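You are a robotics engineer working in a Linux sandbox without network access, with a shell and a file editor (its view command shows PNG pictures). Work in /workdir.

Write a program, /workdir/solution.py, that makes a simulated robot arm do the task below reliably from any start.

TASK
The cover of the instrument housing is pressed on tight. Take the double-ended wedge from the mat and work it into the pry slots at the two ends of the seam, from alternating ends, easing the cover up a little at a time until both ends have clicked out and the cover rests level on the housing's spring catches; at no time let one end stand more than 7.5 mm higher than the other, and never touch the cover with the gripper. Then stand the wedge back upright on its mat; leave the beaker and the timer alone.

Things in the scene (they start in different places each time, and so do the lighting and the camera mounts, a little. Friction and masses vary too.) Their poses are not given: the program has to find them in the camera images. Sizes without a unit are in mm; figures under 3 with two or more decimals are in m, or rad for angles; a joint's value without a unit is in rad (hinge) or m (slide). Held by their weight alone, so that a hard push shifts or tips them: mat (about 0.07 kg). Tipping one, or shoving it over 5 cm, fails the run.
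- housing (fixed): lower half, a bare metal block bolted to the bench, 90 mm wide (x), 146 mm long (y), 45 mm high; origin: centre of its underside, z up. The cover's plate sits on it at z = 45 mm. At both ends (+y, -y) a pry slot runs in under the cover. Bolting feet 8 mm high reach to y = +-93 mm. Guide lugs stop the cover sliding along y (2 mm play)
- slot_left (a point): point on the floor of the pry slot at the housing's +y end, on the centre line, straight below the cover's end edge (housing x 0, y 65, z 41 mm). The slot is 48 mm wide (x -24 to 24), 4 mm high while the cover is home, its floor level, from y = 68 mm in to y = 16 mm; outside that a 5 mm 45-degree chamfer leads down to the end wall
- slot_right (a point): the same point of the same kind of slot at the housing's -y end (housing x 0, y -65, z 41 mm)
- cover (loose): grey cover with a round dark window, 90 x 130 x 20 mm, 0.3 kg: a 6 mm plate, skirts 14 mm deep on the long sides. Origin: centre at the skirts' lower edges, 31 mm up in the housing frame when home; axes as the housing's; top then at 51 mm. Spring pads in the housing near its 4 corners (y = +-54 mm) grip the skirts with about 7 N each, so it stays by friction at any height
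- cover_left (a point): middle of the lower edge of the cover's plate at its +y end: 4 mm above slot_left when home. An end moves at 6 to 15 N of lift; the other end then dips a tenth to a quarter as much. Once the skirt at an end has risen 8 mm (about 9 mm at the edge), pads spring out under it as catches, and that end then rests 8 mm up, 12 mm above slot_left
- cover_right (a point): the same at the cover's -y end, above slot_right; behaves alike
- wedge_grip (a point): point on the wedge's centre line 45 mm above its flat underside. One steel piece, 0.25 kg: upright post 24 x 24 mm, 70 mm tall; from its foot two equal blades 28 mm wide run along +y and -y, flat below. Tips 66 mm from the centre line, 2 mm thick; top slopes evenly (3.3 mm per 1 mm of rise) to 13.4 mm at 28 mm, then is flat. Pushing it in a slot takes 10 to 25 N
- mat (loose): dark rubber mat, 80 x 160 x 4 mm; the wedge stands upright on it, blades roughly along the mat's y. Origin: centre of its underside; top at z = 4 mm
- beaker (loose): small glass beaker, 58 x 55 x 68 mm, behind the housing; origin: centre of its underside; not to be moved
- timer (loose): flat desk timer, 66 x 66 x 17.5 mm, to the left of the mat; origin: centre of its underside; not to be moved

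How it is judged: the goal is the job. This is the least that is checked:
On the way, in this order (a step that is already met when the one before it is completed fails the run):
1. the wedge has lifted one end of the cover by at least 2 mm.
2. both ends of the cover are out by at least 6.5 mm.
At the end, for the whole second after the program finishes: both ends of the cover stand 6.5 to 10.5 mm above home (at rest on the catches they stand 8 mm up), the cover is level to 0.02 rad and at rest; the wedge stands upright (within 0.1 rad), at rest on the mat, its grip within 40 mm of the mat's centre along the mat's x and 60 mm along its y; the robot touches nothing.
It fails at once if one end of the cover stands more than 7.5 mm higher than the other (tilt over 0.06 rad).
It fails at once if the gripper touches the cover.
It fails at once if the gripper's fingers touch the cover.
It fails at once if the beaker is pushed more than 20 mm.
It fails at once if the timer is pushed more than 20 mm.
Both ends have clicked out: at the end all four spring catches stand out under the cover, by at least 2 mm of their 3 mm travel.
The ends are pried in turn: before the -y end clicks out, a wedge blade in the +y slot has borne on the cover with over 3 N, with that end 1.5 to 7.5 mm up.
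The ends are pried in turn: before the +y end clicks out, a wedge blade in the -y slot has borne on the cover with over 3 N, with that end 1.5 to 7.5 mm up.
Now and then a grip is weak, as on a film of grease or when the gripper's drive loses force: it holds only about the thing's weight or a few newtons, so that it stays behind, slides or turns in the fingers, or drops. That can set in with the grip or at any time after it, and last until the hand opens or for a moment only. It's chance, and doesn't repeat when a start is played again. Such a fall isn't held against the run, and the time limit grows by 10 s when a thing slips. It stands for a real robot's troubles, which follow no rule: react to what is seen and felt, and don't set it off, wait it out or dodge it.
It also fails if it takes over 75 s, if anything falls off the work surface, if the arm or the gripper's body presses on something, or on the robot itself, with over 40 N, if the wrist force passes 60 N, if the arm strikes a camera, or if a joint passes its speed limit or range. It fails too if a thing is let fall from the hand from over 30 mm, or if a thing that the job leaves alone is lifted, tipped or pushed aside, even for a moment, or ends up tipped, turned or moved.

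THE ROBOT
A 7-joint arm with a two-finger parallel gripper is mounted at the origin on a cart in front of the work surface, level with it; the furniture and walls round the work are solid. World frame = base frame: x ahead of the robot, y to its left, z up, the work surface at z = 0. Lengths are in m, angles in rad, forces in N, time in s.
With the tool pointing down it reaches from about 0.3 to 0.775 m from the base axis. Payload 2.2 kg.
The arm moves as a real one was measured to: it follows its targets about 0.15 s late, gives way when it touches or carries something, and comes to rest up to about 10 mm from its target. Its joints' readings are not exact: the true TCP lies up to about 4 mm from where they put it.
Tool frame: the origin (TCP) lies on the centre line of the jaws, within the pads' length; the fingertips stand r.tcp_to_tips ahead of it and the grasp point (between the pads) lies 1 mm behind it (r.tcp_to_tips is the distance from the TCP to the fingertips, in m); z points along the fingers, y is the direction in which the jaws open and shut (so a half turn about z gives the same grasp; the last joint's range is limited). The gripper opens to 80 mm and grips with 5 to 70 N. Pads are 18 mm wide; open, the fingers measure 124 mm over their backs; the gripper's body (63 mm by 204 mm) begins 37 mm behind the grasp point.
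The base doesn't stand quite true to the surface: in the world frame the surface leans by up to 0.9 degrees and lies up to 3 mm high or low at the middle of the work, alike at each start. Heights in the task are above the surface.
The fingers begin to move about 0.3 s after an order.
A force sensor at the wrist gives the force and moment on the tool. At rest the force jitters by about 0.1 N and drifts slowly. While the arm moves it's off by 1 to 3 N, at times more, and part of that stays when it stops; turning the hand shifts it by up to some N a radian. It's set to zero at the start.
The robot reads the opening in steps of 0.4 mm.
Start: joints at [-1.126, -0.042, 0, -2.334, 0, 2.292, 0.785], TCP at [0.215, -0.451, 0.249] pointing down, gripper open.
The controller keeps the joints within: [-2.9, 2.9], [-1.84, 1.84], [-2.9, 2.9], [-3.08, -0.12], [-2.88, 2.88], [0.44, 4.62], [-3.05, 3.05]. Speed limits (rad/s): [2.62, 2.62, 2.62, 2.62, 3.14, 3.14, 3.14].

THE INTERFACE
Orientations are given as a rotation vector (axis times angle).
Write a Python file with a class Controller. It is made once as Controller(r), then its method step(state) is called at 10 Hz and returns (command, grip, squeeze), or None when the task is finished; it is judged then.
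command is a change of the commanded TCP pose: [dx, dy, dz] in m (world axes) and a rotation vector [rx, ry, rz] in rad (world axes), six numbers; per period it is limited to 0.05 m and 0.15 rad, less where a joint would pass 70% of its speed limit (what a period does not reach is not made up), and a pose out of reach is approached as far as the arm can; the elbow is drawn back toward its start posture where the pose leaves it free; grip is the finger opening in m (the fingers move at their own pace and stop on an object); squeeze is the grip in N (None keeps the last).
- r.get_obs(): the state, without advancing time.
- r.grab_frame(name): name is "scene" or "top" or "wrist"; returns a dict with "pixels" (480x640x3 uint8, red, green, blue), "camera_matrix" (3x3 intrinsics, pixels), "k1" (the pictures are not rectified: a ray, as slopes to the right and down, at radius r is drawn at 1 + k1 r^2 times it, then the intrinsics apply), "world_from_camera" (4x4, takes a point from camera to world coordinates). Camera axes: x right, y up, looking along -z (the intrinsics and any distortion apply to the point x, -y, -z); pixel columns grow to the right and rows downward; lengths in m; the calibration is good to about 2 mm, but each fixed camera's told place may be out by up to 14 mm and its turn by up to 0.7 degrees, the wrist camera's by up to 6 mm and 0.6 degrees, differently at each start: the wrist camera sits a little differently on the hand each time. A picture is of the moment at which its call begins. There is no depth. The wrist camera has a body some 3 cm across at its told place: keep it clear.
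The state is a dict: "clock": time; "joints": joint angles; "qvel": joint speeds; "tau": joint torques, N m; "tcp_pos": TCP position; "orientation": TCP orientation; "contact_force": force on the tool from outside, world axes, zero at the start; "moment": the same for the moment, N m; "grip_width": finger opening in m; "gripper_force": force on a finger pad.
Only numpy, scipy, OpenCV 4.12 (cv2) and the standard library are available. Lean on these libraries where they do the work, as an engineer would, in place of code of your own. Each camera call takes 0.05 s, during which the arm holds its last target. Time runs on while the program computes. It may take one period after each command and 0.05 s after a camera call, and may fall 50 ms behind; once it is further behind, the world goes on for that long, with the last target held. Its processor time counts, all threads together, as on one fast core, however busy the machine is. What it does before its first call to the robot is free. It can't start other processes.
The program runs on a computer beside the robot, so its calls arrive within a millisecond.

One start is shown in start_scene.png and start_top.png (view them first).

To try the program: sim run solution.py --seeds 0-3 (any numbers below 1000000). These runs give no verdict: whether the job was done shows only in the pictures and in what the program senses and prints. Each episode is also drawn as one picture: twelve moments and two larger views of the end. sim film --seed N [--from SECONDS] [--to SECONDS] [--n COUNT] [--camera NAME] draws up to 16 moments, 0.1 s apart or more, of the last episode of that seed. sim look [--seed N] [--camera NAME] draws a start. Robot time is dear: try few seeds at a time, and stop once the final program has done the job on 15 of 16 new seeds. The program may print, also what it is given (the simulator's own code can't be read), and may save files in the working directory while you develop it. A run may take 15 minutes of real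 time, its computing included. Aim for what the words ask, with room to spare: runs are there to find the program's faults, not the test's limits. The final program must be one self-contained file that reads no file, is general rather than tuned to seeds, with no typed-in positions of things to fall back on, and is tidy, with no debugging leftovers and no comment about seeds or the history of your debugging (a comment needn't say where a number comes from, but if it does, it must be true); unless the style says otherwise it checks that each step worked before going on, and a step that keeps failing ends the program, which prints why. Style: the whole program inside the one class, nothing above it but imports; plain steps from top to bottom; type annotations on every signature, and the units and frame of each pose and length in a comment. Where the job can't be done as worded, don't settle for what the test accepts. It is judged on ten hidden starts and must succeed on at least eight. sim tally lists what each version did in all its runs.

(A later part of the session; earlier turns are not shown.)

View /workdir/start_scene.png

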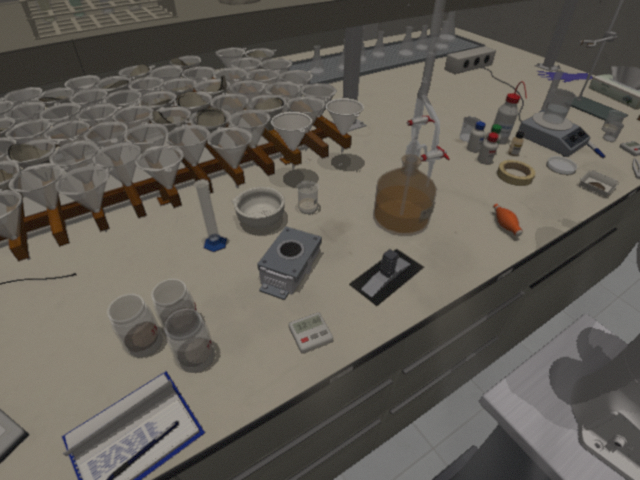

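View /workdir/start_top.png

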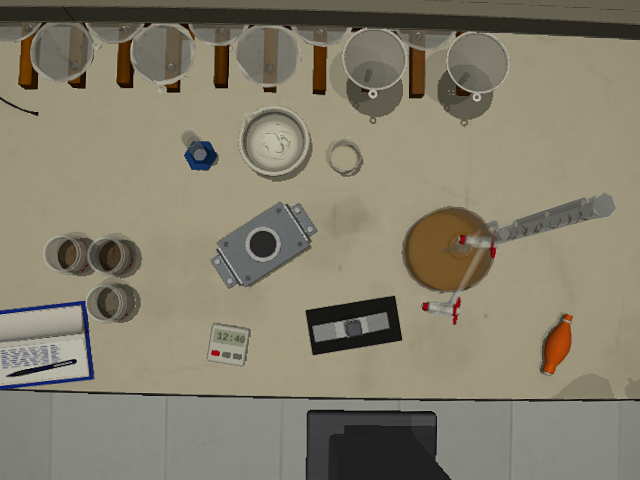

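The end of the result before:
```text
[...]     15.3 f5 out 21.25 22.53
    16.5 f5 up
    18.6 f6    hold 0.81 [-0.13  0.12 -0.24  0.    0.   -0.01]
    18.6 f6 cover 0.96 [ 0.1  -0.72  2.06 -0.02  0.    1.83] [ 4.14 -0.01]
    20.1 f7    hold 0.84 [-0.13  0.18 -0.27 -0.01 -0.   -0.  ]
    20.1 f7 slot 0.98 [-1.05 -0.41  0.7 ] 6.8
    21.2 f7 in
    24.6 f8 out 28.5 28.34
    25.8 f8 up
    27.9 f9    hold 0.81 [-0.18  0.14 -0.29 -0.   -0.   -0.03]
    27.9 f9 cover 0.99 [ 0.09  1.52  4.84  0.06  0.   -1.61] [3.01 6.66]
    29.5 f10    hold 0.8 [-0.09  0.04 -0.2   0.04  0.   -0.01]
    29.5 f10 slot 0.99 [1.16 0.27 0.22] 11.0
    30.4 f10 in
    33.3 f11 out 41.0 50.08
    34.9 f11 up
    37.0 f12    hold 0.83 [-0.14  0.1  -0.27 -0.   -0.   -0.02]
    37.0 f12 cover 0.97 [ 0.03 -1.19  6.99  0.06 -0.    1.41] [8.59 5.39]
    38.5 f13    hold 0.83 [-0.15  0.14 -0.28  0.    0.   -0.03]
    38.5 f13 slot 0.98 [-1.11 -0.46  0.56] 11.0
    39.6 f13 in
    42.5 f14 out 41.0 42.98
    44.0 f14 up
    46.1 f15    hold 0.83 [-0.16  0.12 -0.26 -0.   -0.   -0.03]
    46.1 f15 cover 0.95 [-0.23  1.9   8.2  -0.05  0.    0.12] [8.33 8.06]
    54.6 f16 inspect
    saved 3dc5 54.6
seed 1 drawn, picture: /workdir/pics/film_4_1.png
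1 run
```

```bash
cd /workdir; python3 -m dev.lg 3dc5 10 17 | cut -c1-105; python3 -m dev.lg 3dc5 19.8 22.5 | cut -c1-105;  python3 -m dev.lg 3dc5 29.5 35.4 2 | cut -c1-105; python3 -m dev.lg 3dc5 46 51 2 | cut -c1-105;  python3 -m dev.fr 3dc5 4 7 11 14 15 16
```

View /workdir/m.png

```text
10.07 x-16.8 d  60.9 z 32.0 ypr [0.5 0.1 1. ] F [ 2.2  1.4 -2.8] M [0.2 3.5 0.4] bias [5.1 3.3 2.7] [0.  
10.17 x-13.6 d  45.5 z 32.0 ypr [0.4 0.2 1.1] F [ 1.3  2.6 -1.3] M [0.2 3.3 0.3] bias [5.5 3.2 2.7] [-0. 
10.27 x -9.9 d  30.8 z 31.7 ypr [0.3 0.1 1.2] F [ 1.9  0.6 -1.4] M [0.3 3.2 0.4] bias [5.8 3.1 2.8] [-0.1
10.37 x -6.4 d  17.2 z 31.4 ypr [0.3 0.1 1.3] F [ 1.4  1.6 -2.2] M [0.4 3.1 0.4] bias [6.  3.  2.8] [-0.1
10.47 x -3.6 d   5.4 z 31.0 ypr [0.3 0.1 1.4] F [ 1.4  1.9 -2.7] M [0.7 3.1 0.5] bias [6.2 2.8 3. ] [-0.2
10.57 x -1.5 d  -3.3 z 30.8 ypr [0.4 0.1 1.3] F [ 1.5  2.6 -3.7] M [1.  3.3 0.5] bias [6.3 2.6 3.1] [-0.2
10.67 x  0.2 d  -7.9 z 31.3 ypr [0.4 0.  1.3] F [ 1.2  2.9 -2.9] M [1.1 3.2 0.5] bias [6.3 2.3 3.2] [-0.3
10.77 x  0.4 d  -7.9 z 31.7 ypr [ 0.4 -0.2  1.1] F [ 1.2  2.6 -2.9] M [0.6 3.4 0.5] bias [6.1 2.1 3.1] [-
10.92 x  1.1 d  -4.6 z 32.3 ypr [ 0.2 -0.3  1. ] F [ 1.7  1.7 -2.6] M [-0.2  3.5  0.3] bias [5.8 2.4 3. ]
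11.02 x  0.7 d  -3.9 z 31.5 ypr [ 0.1 -0.2  1. ] F [ 1.3  1.6 -2.1] M [-0.3  3.1  0.3] bias [5.6 2.8 2.8]
11.12 x -0.7 d  -5.2 z 28.1 ypr [0.1 0.1 1. ] F [ 1.6  1.4 -2.1] M [-0.   3.1  0.3] bias [5.5 3.  2.7] [-
11.22 x -2.8 d  -7.1 z 23.0 ypr [0.2 0.6 1. ] F [ 1.8  2.6 -2.1] M [0.5 3.1 0.4] bias [5.8 2.9 2.9] [-0.4
11.32 x -4.7 d  -7.6 z 17.6 ypr [0.3 1.1 0.9] F [ 1.9  3.5 -2.6] M [0.5 3.6 0.5] bias [6.3 2.8 3.1] [-0.5
11.42 x -4.5 d  -6.8 z 12.8 ypr [0.2 1.1 0.9] F [ 1.8  2.  -3.5] M [0.3 3.1 0.5] bias [6.8 2.8 3.3] [-0.5
11.52 x -3.2 d  -5.6 z  8.4 ypr [0.  0.9 0.9] F [ 1.3  1.1 -2.9] M [0.1 2.8 0.3] bias [7.1 2.9 3.3] [-0.5
11.62 x -2.4 d  -5.3 z  4.1 ypr [-0.2  0.8  1. ] F [ 0.7  2.  -3.2] M [-0.2  2.8  0.3] bias [7.3 3.2 3.3]
11.72 x -2.4 d  -6.3 z  0.8 ypr [-0.3  0.7  1.2] F [ 0.9  1.  -3.2] M [0.  3.3 0.4] bias [7.5 3.3 3.4] [-
11.82 x -1.7 d  -7.6 z  0.3 ypr [-0.2  0.6  1.2] F [ 1.2  2.  -2.9] M [0.2 3.6 0.4] bias [7.7 3.2 3.5] [-
11.92 x  0.2 d  -8.2 z  1.7 ypr [-0.1  0.4  1.2] F [ 1.5  2.4 -2.4] M [0.4 3.  0.4] bias [7.6 3.  3.4] [-
12.02 x  1.2 d  -7.6 z  2.5 ypr [-0.1  0.3  1.1] F [ 1.8  1.4 -2.6] M [0.2 3.  0.4] bias [7.3 2.9 3.2] [-
12.12 x  1.2 d  -6.5 z  2.5 ypr [-0.3  0.3  1. ] F [ 1.6  1.8 -2.8] M [0.1 3.  0.3] bias [7.1 3.  3. ] [-
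12.22 x  1.0 d  -6.1 z  2.4 ypr [-0.4  0.3  1.1] F [ 1.7  1.6 -2.6] M [-0.   3.2  0.3] bias [6.8 3.1 2.8]
12.32 x  0.9 d  -6.7 z  2.3 ypr [-0.4  0.3  1.2] F [ 1.3  1.7 -2.9] M [0.1 3.4 0.4] bias [6.6 3.2 2.6] [-
12.42 x  1.0 d  -7.4 z  2.3 ypr [-0.3  0.3  1.2] F [0. 0. 0.] M [0.2 3.3 0.3] bias [6.1 3.  2.6] [-0.2 -0
12.52 x  1.2 d  -7.8 z  2.3 ypr [-0.1  0.3  1.1] F [0.2 0.7 0. ] M [0.3 3.3 0.4] bias [5.7 2.8 2.6] [-0.1
12.62 x  1.6 d  -7.2 z  2.4 ypr [-0.1  0.2  1.1] F [0.6 0.3 0. ] M [0.4 3.3 0.4] bias [5.1 2.7 2.6] [-0.1
12.72 x  2.0 d  -5.7 z  2.5 ypr [-0.1  0.1  1.1] F [-0.1  0.2  0.4] M [0.1 3.2 0.4] bias [4.5 2.7 2.6] [-
12.82 x  1.9 d  -4.0 z  2.1 ypr [-0.1  0.   1.2] F [ 0.7  0.1 -0.3] M [0.  3.3 0.4] bias [3.8 2.9 2.6] [-
12.92 x  1.5 d  -2.5 z  1.6 ypr [-0.1  0.   1.2] F [0.7 0.2 0.2] M [0.1 3.3 0.3] bias [3.3 2.9 2.6] [ 0. 
13.02 x  1.1 d  -0.9 z  1.0 ypr [-0.1  0.1  1.1] F [-0.  -0.  -0.3] M [0.2 3.2 0.3] bias [2.9 2.8 2.6] [ 
13.12 x  0.7 d   0.9 z  0.5 ypr [-0.   0.1  1.1] F [ 0.8  0.6 -0.1] M [0.1 3.3 0.4] bias [2.7 2.6 2.8] [ 
13.22 x  0.4 d   2.7 z  0.2 ypr [-0.   0.1  1. ] F [ 0.7 -0.6  0.1] M [-0.   3.3  0.3] bias [2.5 2.5 3.1]
13.32 x  0.3 d   3.9 z -0.0 ypr [-0.1  0.1  1.1] F [ 0.8  0.3 -0.4] M [-0.1  3.3  0.4] bias [2.4 2.5 3.4]
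13.42 x  0.3 d   4.1 z -0.1 ypr [-0.1  0.1  1.1] F [ 0.4  0.3 -0.4] M [0.2 3.3 0.3] bias [2.3 2.5 3.7] [ 
13.52 x  0.4 d   4.4 z -0.2 ypr [-0.1  0.1  1.2] F [ 0.6  0.6 -0.1] M [0.3 3.2 0.4] bias [2.1 2.3 4. ] [ 
13.62 x  0.3 d   5.5 z -0.4 ypr [0.  0.1 1.1] F [ 0.2  0.4 -0.5] M [0.3 3.3 0.5] bias [2.  2.1 4.2] [ 0.1
13.72 x  0.1 d   7.5 z -0.8 ypr [0.1 0.  1.1] F [-0.6  2.   1. ] M [4.1 3.8 0.9] bias [2.  1.9 4.5] [ 0.1
13.82 x  0.2 d   7.7 z -0.8 ypr [0.1 0.  1.2] F [-0.5  2.9  2.4] M [5.2 5.3 0.6] bias [2.  1.1 4.6] [ 0.1
13.92 x  0.2 d   7.8 z -0.9 ypr [0.  0.  1.3] F [-1.1  4.9  4.1] M [8.7 6.2 0.9] bias [ 2.  -0.3  4.7] [ 
14.02 x  0.3 d   8.1 z -0.9 ypr [-0.  -0.   1.4] F [-1.4  7.3  4.4] M [15.1  6.3  1.5] bias [ 2.1 -2.   4
14.12 x  0.4 d   8.5 z -0.8 ypr [ 0.  -0.   1.5] F [-1.6 10.1  5.1] M [22.3  7.2  2.2] bias [ 2.4 -3.6  5
14.22 x  0.5 d   8.8 z -0.8 ypr [ 0.1 -0.   1.6] F [-2.4 12.3  5.6] M [27.6  8.6  2.5] bias [ 2.6 -5.3  5
14.32 x  0.6 d   9.1 z -0.7 ypr [ 0.2 -0.   1.6] F [-2.9 14.   5.4] M [31.4  9.4  2.7] bias [ 2.9 -7.   5
14.42 x  0.6 d   9.2 z -0.6 ypr [ 0.2 -0.   1.6] F [-2.6 15.1  4.6] M [34.2  9.1  3.3] bias [ 3.2 -8.7  5
14.52 x  0.6 d   9.3 z -0.6 ypr [ 0.1 -0.   1.6] F [-2.2 15.9  4.3] M [35.8  8.4  3.7] bias [  3.4 -10.4 
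14.62 x  0.6 d   9.5 z -0.6 ypr [ 0.1 -0.   1.6] F [-1.7 17.   4.5] M [39.3  7.4  4.3] bias [  3.7 -12.  
14.72 x  0.6 d   9.7 z -0.6 ypr [ 0.  -0.1  1.6] F [-1.6 18.   4.6] M [42.   6.6  4.7] bias [  3.9 -13.7 
14.82 x  0.6 d  10.3 z -0.5 ypr [ 0.  -0.1  1.6] F [-0.5 18.1  3.5] M [43.1  4.4  5.3] bias [  4.2 -15.4 
14.92 x  0.7 d  11.1 z -0.5 ypr [ 0.1 -0.1  1.5] F [ 0.2 18.7  2.9] M [43.9  3.6  5.5] bias [  4.4 -17.1 
15.02 x  0.7 d  12.9 z -0.4 ypr [ 0.1 -0.1  1.4] F [-0.1 17.2  1.8] M [42.6  2.9  5.6] bias [  4.7 -18.8 
15.12 x  0.7 d  16.1 z -0.3 ypr [ 0.1 -0.1  1.3] F [ 0.3 16.7 -0.5] M [40.2  3.1  5.3] bias [  4.6 -20.2 
15.22 x  0.5 d  20.0 z -0.3 ypr [-0.  -0.   1.1] F [ 0.4 15.8 -2.1] M [37.9  2.9  5.1] bias [  4.4 -20.5 
15.32 x  0.4 d  22.5 z -0.4 ypr [-0. -0.  1.] F [ 1.1 16.1 -1. ] M [38.5  2.8  5.2] bias [6.5 3.3 2.2] [-
15.47 x  0.3 d  22.6 z -0.5 ypr [-0.1 -0.   1. ] F [ 1.5 11.9 -0.9] M [29.   1.3  4.4] bias [6.5 3.5 1.9]
15.57 x  0.1 d  21.4 z -1.0 ypr [0.  0.  1.1] F [ 2.1 -2.3  1.1] M [-9.3 -1.3  0.7] bias [6.5 3.7 1.6] [-
15.67 x  0.2 d  21.3 z -1.0 ypr [0.  0.  1.1] F [ 1.6 -3.6  0.1] M [-11.2   0.    0. ] bias [6.4 4.1 1.4]
15.77 x  0.3 d  20.4 z -1.0 ypr [0.1 0.  1.1] F [ 0.5 -2.3  1.6] M [-7.5  3.5 -0.3] bias [6.4 4.8 1.2] [-
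15.87 x  0.6 d  15.0 z -0.8 ypr [0.3 0.  1.1] F [-0.4 -1.6  1.2] M [-3.9  3.1  0. ] bias [6.4 5.2 1.1] [-
15.97 x  0.6 d   6.3 z -0.8 ypr [ 0.4 -0.   1.2] F [ 0.  -0.5  1.4] M [-1.9  3.1  0.3] bias [6.3 5.1 1. ]
16.07 x  0.5 d  -1.3 z -0.8 ypr [ 0.4 -0.   1.3] F [-0.4  0.4 -0.6] M [-0.6  3.2  0.4] bias [6.3 4.6 1.1]
16.17 x  0.2 d  -5.7 z -0.8 ypr [ 0.3 -0.   1.3] F [ 0.7  1.3 -0.1] M [0.7 3.3 0.5] bias [6.4 4.  1.2] [-
16.27 x  0.0 d  -7.3 z -0.8 ypr [ 0.2 -0.   1.4] F [ 0.5  0.8 -0.5] M [0.4 3.4 0.4] bias [6.4 3.6 1.4] [-
16.37 x  0.1 d  -7.3 z -0.7 ypr [ 0.1 -0.   1.4] F [ 0.2  0.2 -0.4] M [0.  3.3 0.4] bias [6.4 3.5 1.6] [-
16.47 x  0.2 d  -7.0 z -0.5 ypr [ 0.1 -0.   1.4] F [ 0.5  0.1 -0.5] M [-0.1  3.3  0.3] bias [6.4 3.5 1.8]
16.57 x  0.5 d  -7.3 z -0.3 ypr [ 0.1 -0.1  1.4] F [ 0.1  0.3 -0.6] M [-0.1  3.5  0.3] bias [6.3 3.5 1.9]
16.67 x  1.3 d  -8.1 z  0.3 ypr [ 0.2 -0.2  1.4] F [-0.  -0.1 -0.6] M [0.  3.7 0.4] bias [6.2 3.4 2.2] [-
16.77 x  3.3 d  -8.7 z  2.4 ypr [ 0.2 -0.4  1.4] F [ 0.2  0.2 -1. ] M [0.2 3.7 0.5] bias [5.8 3.2 2.7] [-
16.87 x  5.7 d  -8.4 z  7.8 ypr [ 0.1 -0.8  1.3] F [ 0.8  0.1 -1.7] M [0.2 3.4 0.4] bias [5.  3.  3.3] [-
16.97 x  6.6 d  -7.5 z 16.3 ypr [ 0.1 -0.9  1.3] F [-0.2 -0.4  0.9] M [-0.2  3.6  0.3] bias [4.2 2.9 3.9]
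19.82 x -5.9 d   5.3 z 31.1 ypr [-0.1 -0.3 -1.2] F [ 0.9 -1.5 -0.3] M [0.2 3.3 0.2] bias [5.1 0.9 3.4] [ 
19.92 x -4.1 d  -3.3 z 30.9 ypr [-0.1 -0.2 -1.3] F [ 0.4 -0.7  0. ] M [-0.1  3.2  0.3] bias [5.4 1.1 3.5]
20.02 x -3.1 d  -7.5 z 30.4 ypr [-0.1 -0.1 -1.3] F [ 0.3 -0.3 -0.7] M [-0.   3.4  0.3] bias [5.7 1.3 3.6]
20.12 x  0.1 d  -7.0 z 30.2 ypr [-0.1 -0.1 -1.3] F [ 0.4  0.8 -0.7] M [0.9 3.3 0.4] bias [5.9 1.3 3.7] [ 
20.27 x  1.1 d  -6.5 z 31.0 ypr [-0.  -0.2 -1.2] F [ 1.   0.5 -0.5] M [1.1 3.2 0.4] bias [5.9 1.3 3.7] [ 
20.37 x  1.1 d  -6.6 z 30.9 ypr [-0.  -0.2 -1.2] F [ 0.3  0.  -0.1] M [1.1 3.3 0.4] bias [5.9 1.3 3.6] [ 
20.47 x  0.4 d  -6.3 z 29.1 ypr [-0.  -0.1 -1.2] F [ 0.6 -0.1 -0.5] M [0.9 3.  0.4] bias [6.  1.2 3.4] [ 
20.57 x -1.1 d  -5.7 z 24.8 ypr [-0.   0.3 -1.1] F [-0.1  0.  -0.1] M [1.  3.1 0.3] bias [6.2 1.1 3.3] [ 
20.67 x -2.9 d  -5.0 z 18.7 ypr [-0.   0.8 -0.9] F [-0.2  0.8 -0.3] M [1.1 3.4 0.3] bias [6.7 0.9 3.4] [ 
20.77 x -3.3 d  -4.9 z 12.6 ypr [-0.   0.9 -0.8] F [ 0.3  0.2 -0.7] M [1.1 3.3 0.3] bias [7.1 0.6 3.6] [ 
20.87 x -2.5 d  -5.3 z  7.3 ypr [-0.   0.8 -0.9] F [-0.4 -0.2 -0.8] M [0.9 3.  0.4] bias [7.4 0.4 3.7] [ 
20.97 x -1.8 d  -5.7 z  3.1 ypr [-0.1  0.7 -1. ] F [ 0.4  0.2 -0.9] M [0.9 3.  0.4] bias [7.6 0.2 3.9] [ 
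21.07 x -1.6 d  -6.2 z  0.8 ypr [-0.1  0.6 -1. ] F [ 0.2  0.4 -0.8] M [0.9 3.3 0.4] bias [7.8 0.1 4.1] [ 
21.17 x -0.4 d  -6.9 z  1.5 ypr [-0.1  0.4 -1.1] F [0. 0. 0.] M [1.  3.5 0.4] bias [7.9 0.1 4.1] [ 0.2 -1
21.27 x  1.4 d  -7.7 z  3.0 ypr [-0.1  0.2 -1.2] F [ 0.8 -0.4  0.5] M [0.7 3.  0.4] bias [7.4 0.3 4.1] [ 
21.37 x  1.9 d  -7.3 z  3.4 ypr [-0.1  0.1 -1.2] F [ 0.3 -0.5  0.3] M [0.8 3.5 0.4] bias [6.8 0.5 4.1] [ 
21.47 x  2.4 d  -6.3 z  3.5 ypr [-0.   0.1 -1.1] F [ 0.1 -0.4  0.5] M [0.9 3.4 0.3] bias [6.1 0.6 4.2] [ 
21.57 x  3.1 d  -4.9 z  3.6 ypr [ 0.1  0.  -1.1] F [-0.3 -0.4  0.7] M [0.9 3.3 0.3] bias [5.1 0.7 4.3] [ 
21.67 x  3.4 d  -3.5 z  3.6 ypr [ 0.2 -0.  -1. ] F [ 0.3 -0.2  1. ] M [0.9 3.2 0.3] bias [4.1 1.1 4.4] [ 
21.77 x  3.2 d  -2.2 z  2.9 ypr [ 0.3 -0.1 -1. ] F [ 0.2 -0.3  0.8] M [0.8 3.3 0.4] bias [3.  1.6 4.5] [ 
21.87 x  2.7 d  -0.7 z  1.8 ypr [ 0.3 -0.1 -0.9] F [-0.4 -0.6  1.1] M [0.8 3.4 0.4] bias [2.1 2.3 4.7] [ 
21.97 x  2.2 d   1.0 z  0.8 ypr [ 0.4 -0.1 -0.9] F [-0.  -0.3  0.5] M [0.6 3.5 0.3] bias [1.3 2.9 4.8] [-
22.07 x  2.0 d   2.1 z  0.9 ypr [ 0.5 -0.2 -0.9] F [ 0.9 -0.9  0.6] M [0.7 3.3 0.3] bias [0.6 3.5 5. ] [-
22.17 x  1.3 d   3.7 z  1.0 ypr [ 0.4 -0.1 -0.8] F [ 0.7 -0.2  0.6] M [0.8 3.4 0.4] bias [0.1 3.7 5.1] [-
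22.27 x  0.8 d   5.4 z  0.8 ypr [ 0.2 -0.1 -0.8] F [ 1.1 -1.6 -0.3] M [-2.   3.2 -0.1] bias [-0.2  3.6  5
22.37 x  0.8 d   5.7 z  0.8 ypr [ 0.1 -0.2 -0.8] F [ 0.5 -2.1  0.3] M [-4.4  3.  -0.4] bias [-0.4  3.8  5
22.47 x  0.8 d   5.8 z  0.8 ypr [-0.1 -0.3 -0.8] F [ 0.2 -3.4  1.1] M [-7.2  3.6 -0.6] bias [-0.5  4.3  5
29.62 x -0.2 d  -6.3 z 32.6 ypr [-0.  -0.5  1.1] F [ 0.4 -0.6  0.8] M [-0.1  3.3  0.3] bias [5.8 0.9 4.4]
29.82 x -1.3 d  -6.2 z 30.2 ypr [-0.  -0.2  1.1] F [ 0.2 -0.2  0.6] M [0.1 3.3 0.4] bias [5.8 1.1 3.9] [-
30.02 x -3.9 d  -6.3 z 20.6 ypr [-0.   0.5  1.1] F [ 0.8 -0.6  0.5] M [0.  3.4 0.3] bias [6.5 1.2 3.5] [-
30.22 x -3.0 d  -6.6 z  8.8 ypr [-0.   0.7  1.2] F [ 0.5 -0.1  0.4] M [0.  3.  0.4] bias [7.2 1.4 3.5] [-
30.42 x -1.5 d  -6.9 z  1.7 ypr [-0.   0.5  1.2] F [0. 0. 0.] M [0.  3.3 0.4] bias [7.7 1.5 3.8] [-0.  -0
30.62 x  1.1 d  -6.8 z  3.1 ypr [-0.   0.2  1.2] F [-0.3 -0.1  1.8] M [0.3 2.9 0.3] bias [7.4 1.5 4.1] [ 
30.82 x  1.7 d  -4.2 z  3.6 ypr [-0.2  0.1  1.1] F [-0.9 -0.2  1. ] M [0.1 3.3 0.3] bias [6.2 1.6 4.4] [ 
31.02 x  1.6 d  -1.1 z  3.7 ypr [-0.4  0.   1. ] F [-0.6 -0.1  0.6] M [0.2 3.2 0.3] bias [5.  1.3 4.5] [ 
31.22 x  1.9 d   2.0 z  3.8 ypr [-0.3  0.   0.8] F [-0.3  0.8  0.8] M [1.9 3.3 0.5] bias [3.6 0.5 4.3] [ 
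31.42 x  1.2 d   4.6 z  2.9 ypr [-0.1  0.1  0.7] F [-0.3  0.   1.4] M [0.5 3.2 0.4] bias [2.7 0.3 3.9] [ 
31.62 x  0.2 d   7.7 z  1.6 ypr [0.1 0.1 0.7] F [-0.3  0.2  0.4] M [0.1 3.3 0.4] bias [2.4 1.3 4.1] [ 0.5
31.82 x -0.0 d   9.6 z  1.2 ypr [0.2 0.1 0.7] F [-0.7  0.5  1.4] M [0.4 3.2 0.4] bias [2.5 2.  4.5] [ 0.4
32.02 x -0.4 d  12.3 z  0.7 ypr [0.1 0.1 0.8] F [-0.5  1.4 -0.1] M [3.3 3.2 0.7] bias [2.7 1.9 4.7] [ 0.3
32.22 x -0.9 d  15.2 z -0.1 ypr [0.1 0.1 1.1] F [-2.1  3.8  2.7] M [7.7 5.9 0.8] bias [3.2 1.  4.9] [ 0.2
32.42 x -0.7 d  15.5 z -0.2 ypr [0.  0.1 1.5] F [-3.8  9.   6.1] M [18.3 10.1  1.3] bias [ 3.6 -2.   5.6]
32.62 x -0.4 d  16.1 z -0.0 ypr [0.1 0.  1.7] F [-4.8 14.9  5.8] M [33.4 12.2  2.4] bias [ 4.2 -5.4  6.2]
32.82 x  0.0 d  18.3 z  0.1 ypr [0.5 0.  1.6] F [-1.1 16.8  3.9] M [38.5  5.3  4.7] bias [ 4.7 -8.7  6.6]
33.02 x  0.1 d  27.5 z  0.1 ypr [ 0.4 -0.   1.5] F [-0.7 14.8  1.6] M [33.2  2.9  4.6] bias [  5.2 -12.1 
33.22 x -1.0 d  42.0 z  0.1 ypr [-0.3  0.   1.2] F [-0.6  2.3  1.1] M [2.2 3.5 1.3] bias [  5.5 -12.9   5
33.47 x -1.3 d  49.6 z  0.2 ypr [-0.5 -0.   1. ] F [-0.6  1.5  0.6] M [4.3 4.3 0.9] bias [7.2 3.1 2.6] [ 
33.67 x -0.5 d  40.6 z -0.4 ypr [0.2 0.  1. ] F [ 0.  -2.1  3.5] M [-8.9  3.5 -0.4] bias [7.2 4.2 1.9] [ 
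33.87 x  0.1 d  28.7 z -0.3 ypr [0.3 0.  1.2] F [-0.3 -0.5  2.9] M [-3.3  2.9  0.2] bias [7.3 3.3 1.3] [ 
34.07 x -0.1 d  22.6 z -0.2 ypr [0.  0.  1.3] F [-0.7 -1.9  2.4] M [-3.5  3.   0.1] bias [7.4 3.  0.8] [ 
34.27 x -0.1 d  11.2 z -0.1 ypr [0.  0.  1.3] F [-1.1  0.   1.7] M [-1.4  3.2  0.2] bias [7.4 3.1 0.6] [ 
34.47 x -0.4 d  -1.6 z -0.0 ypr [0.1 0.  1.3] F [-0.9  0.3  0.8] M [0.6 3.4 0.4] bias [7.5 2.3 0.6] [-0. 
34.67 x -0.3 d  -6.4 z  0.4 ypr [ 0.  -0.   1.2] F [-0.8  0.2  1. ] M [0.2 3.3 0.4] bias [7.7 1.8 0.7] [-
34.87 x -0.1 d  -7.1 z  0.7 ypr [ 0.  -0.1  1.2] F [-0.5 -0.1  0.6] M [0.  3.3 0.3] bias [7.7 1.7 0.7] [-
35.07 x  0.9 d  -7.2 z  1.4 ypr [ 0.  -0.2  1.2] F [-0.5 -0.5  0.7] M [0.  3.8 0.4] bias [7.6 1.7 0.9] [-
35.27 x  6.2 d  -7.8 z  7.4 ypr [ 0.1 -0.7  1.3] F [-0.5  0.1 -0.1] M [0.1 3.3 0.4] bias [6.3 1.5 1.9] [-
46.02 x-28.0 d 129.3 z 31.7 ypr [0.  0.1 0.5] F [0.4 0.1 0.2] M [1.3 3.2 0.5] bias [-0.2  1.7  5.8] [-0.2
46.27 x-30.2 d 129.3 z 30.4 ypr [0.  0.3 0.4] F [ 0.4 -0.2  0.1] M [0.4 3.4 0.5] bias [-0.   1.3  5.8] [-
46.47 x-31.1 d 130.4 z 31.2 ypr [-1.  -0.   0.4] F [2.  1.1 1.6] M [0.7 2.1 0.5] bias [-0.5  1.1  6. ] [-
46.67 x-45.2 d 123.3 z 29.2 ypr [-4.6  0.3  0.3] F [ 0.9  0.8 -1.6] M [0.8 2.6 0.4] bias [-0.9  1.1  6.7]
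46.87 x-68.1 d 111.7 z 29.5 ypr [-9.9  0.5  0.3] F [ 1.4 -0.1  0.6] M [0.9 2.9 0.4] bias [-0.8  1.4  7.6]
47.07 x-94.5 d  98.8 z 31.1 ypr [-16.2   0.5   0. ] F [1.5 0.6 0. ] M [1.3 2.8 0.3] bias [-0.5  1.7  8.1]
47.27 x-122.0 d  84.3 z 31.1 ypr [-22.5   0.5  -0.6] F [ 0.2 -0.4  0.9] M [1.8 2.9 0.2] bias [0.2 1.9 8.4
47.47 x-145.5 d  70.4 z 32.0 ypr [-28.8   0.4  -0.5] F [ 0.6 -0.9  1.4] M [1.8 3.1 0.2] bias [0.8 2.  8.6
47.67 x-162.2 d  60.1 z 33.9 ypr [-33.8   0.2  -0.3] F [-0.5 -1.1  1.2] M [2.  3.2 0.2] bias [1.2 1.9 8.4
47.87 x-169.7 d  54.5 z 35.8 ypr [-36.7   0.1   0.1] F [ 0.3 -1.1  1.2] M [2.1 2.7 0.1] bias [1.3 1.6 7.8
48.07 x-174.4 d  52.3 z 33.0 ypr [-37.2   0.2   0.1] F [ 0.6 -2.1  1.1] M [2.4 2.3 0.4] bias [1.8 1.3 7. 
48.27 x-181.2 d  46.6 z 22.0 ypr [-37.1  -0.    0. ] F [-0.2 -1.5  0.9] M [2.5 2.6 0.2] bias [2.9 0.7 5.8
48.47 x-187.8 d  36.9 z  3.1 ypr [-36.5  -0.2  -0.1] F [ 0.  -1.   1.2] M [2.2 2.5 0.3] bias [3.9 0.1 4.7
48.67 x-193.2 d  28.2 z-13.5 ypr [-36.4  -0.1   0.1] F [-0.7 -1.6 -0.8] M [2.1 2.8 0.2] bias [ 4.8 -0.4  
48.87 x-195.5 d  21.6 z-22.4 ypr [-36.6   0.1   0.1] F [-0.8  0.2  0.8] M [1.7 2.6 0.1] bias [ 5.8 -0.5  
49.07 x-195.1 d  21.5 z-23.8 ypr [-36.6   0.2   0.2] F [-1.1 -0.4  0.9] M [2.  2.5 0.3] bias [ 6.4 -0.2  
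49.27 x-194.3 d  23.1 z-25.8 ypr [-36.4   0.1   0.3] F [-0.8  0.5  0.8] M [2.3 2.5 0.3] bias [ 6.4 -0.8  
49.47 x-195.1 d  22.3 z-31.5 ypr [-36.3   0.2   0.3] F [-1.4  0.6 -0.1] M [2.  2.6 0.2] bias [ 6.6 -1.2  
49.67 x-194.7 d  21.5 z-36.8 ypr [-36.4   0.2   0.2] F [-14.7   5.3  32.6] M [10.7 22.  -0.5] bias [ 6.8 
49.87 x-194.2 d  21.2 z-36.7 ypr [-36.4   0.1   0.3] F [-3.8  0.9  6.4] M [3.4 7.  0.6] bias [ 6.7 -0.7  
50.07 x-194.2 d  21.2 z-36.7 ypr [-36.4   0.1   0.3] F [-4.1  0.6  6.3] M [3.  7.4 0.5] bias [ 6.5 -0.3  
50.27 x-194.2 d  21.2 z-36.7 ypr [-36.4   0.1   0.3] F [-4.4  0.2  6.1] M [2.7 7.6 0.5] bias [6.4 0.  6. 
50.47 x-193.1 d  21.7 z-36.2 ypr [-36.3   0.    0.3] F [-1.2  0.3  4.1] M [1.6 1.8 0.2] bias [5.9 0.3 7.3
50.67 x-191.7 d  22.1 z-35.6 ypr [-36.2  -0.1   0.4] F [-1.   0.2  3.7] M [1.5 1.7 0.2] bias [4.2 0.2 8.2
50.87 x-191.8 d  21.6 z-35.6 ypr [-36.2  -0.1   0.4] F [-0.6  0.2  3.8] M [1.5 1.7 0.2] bias [3.  0.2 8.
```

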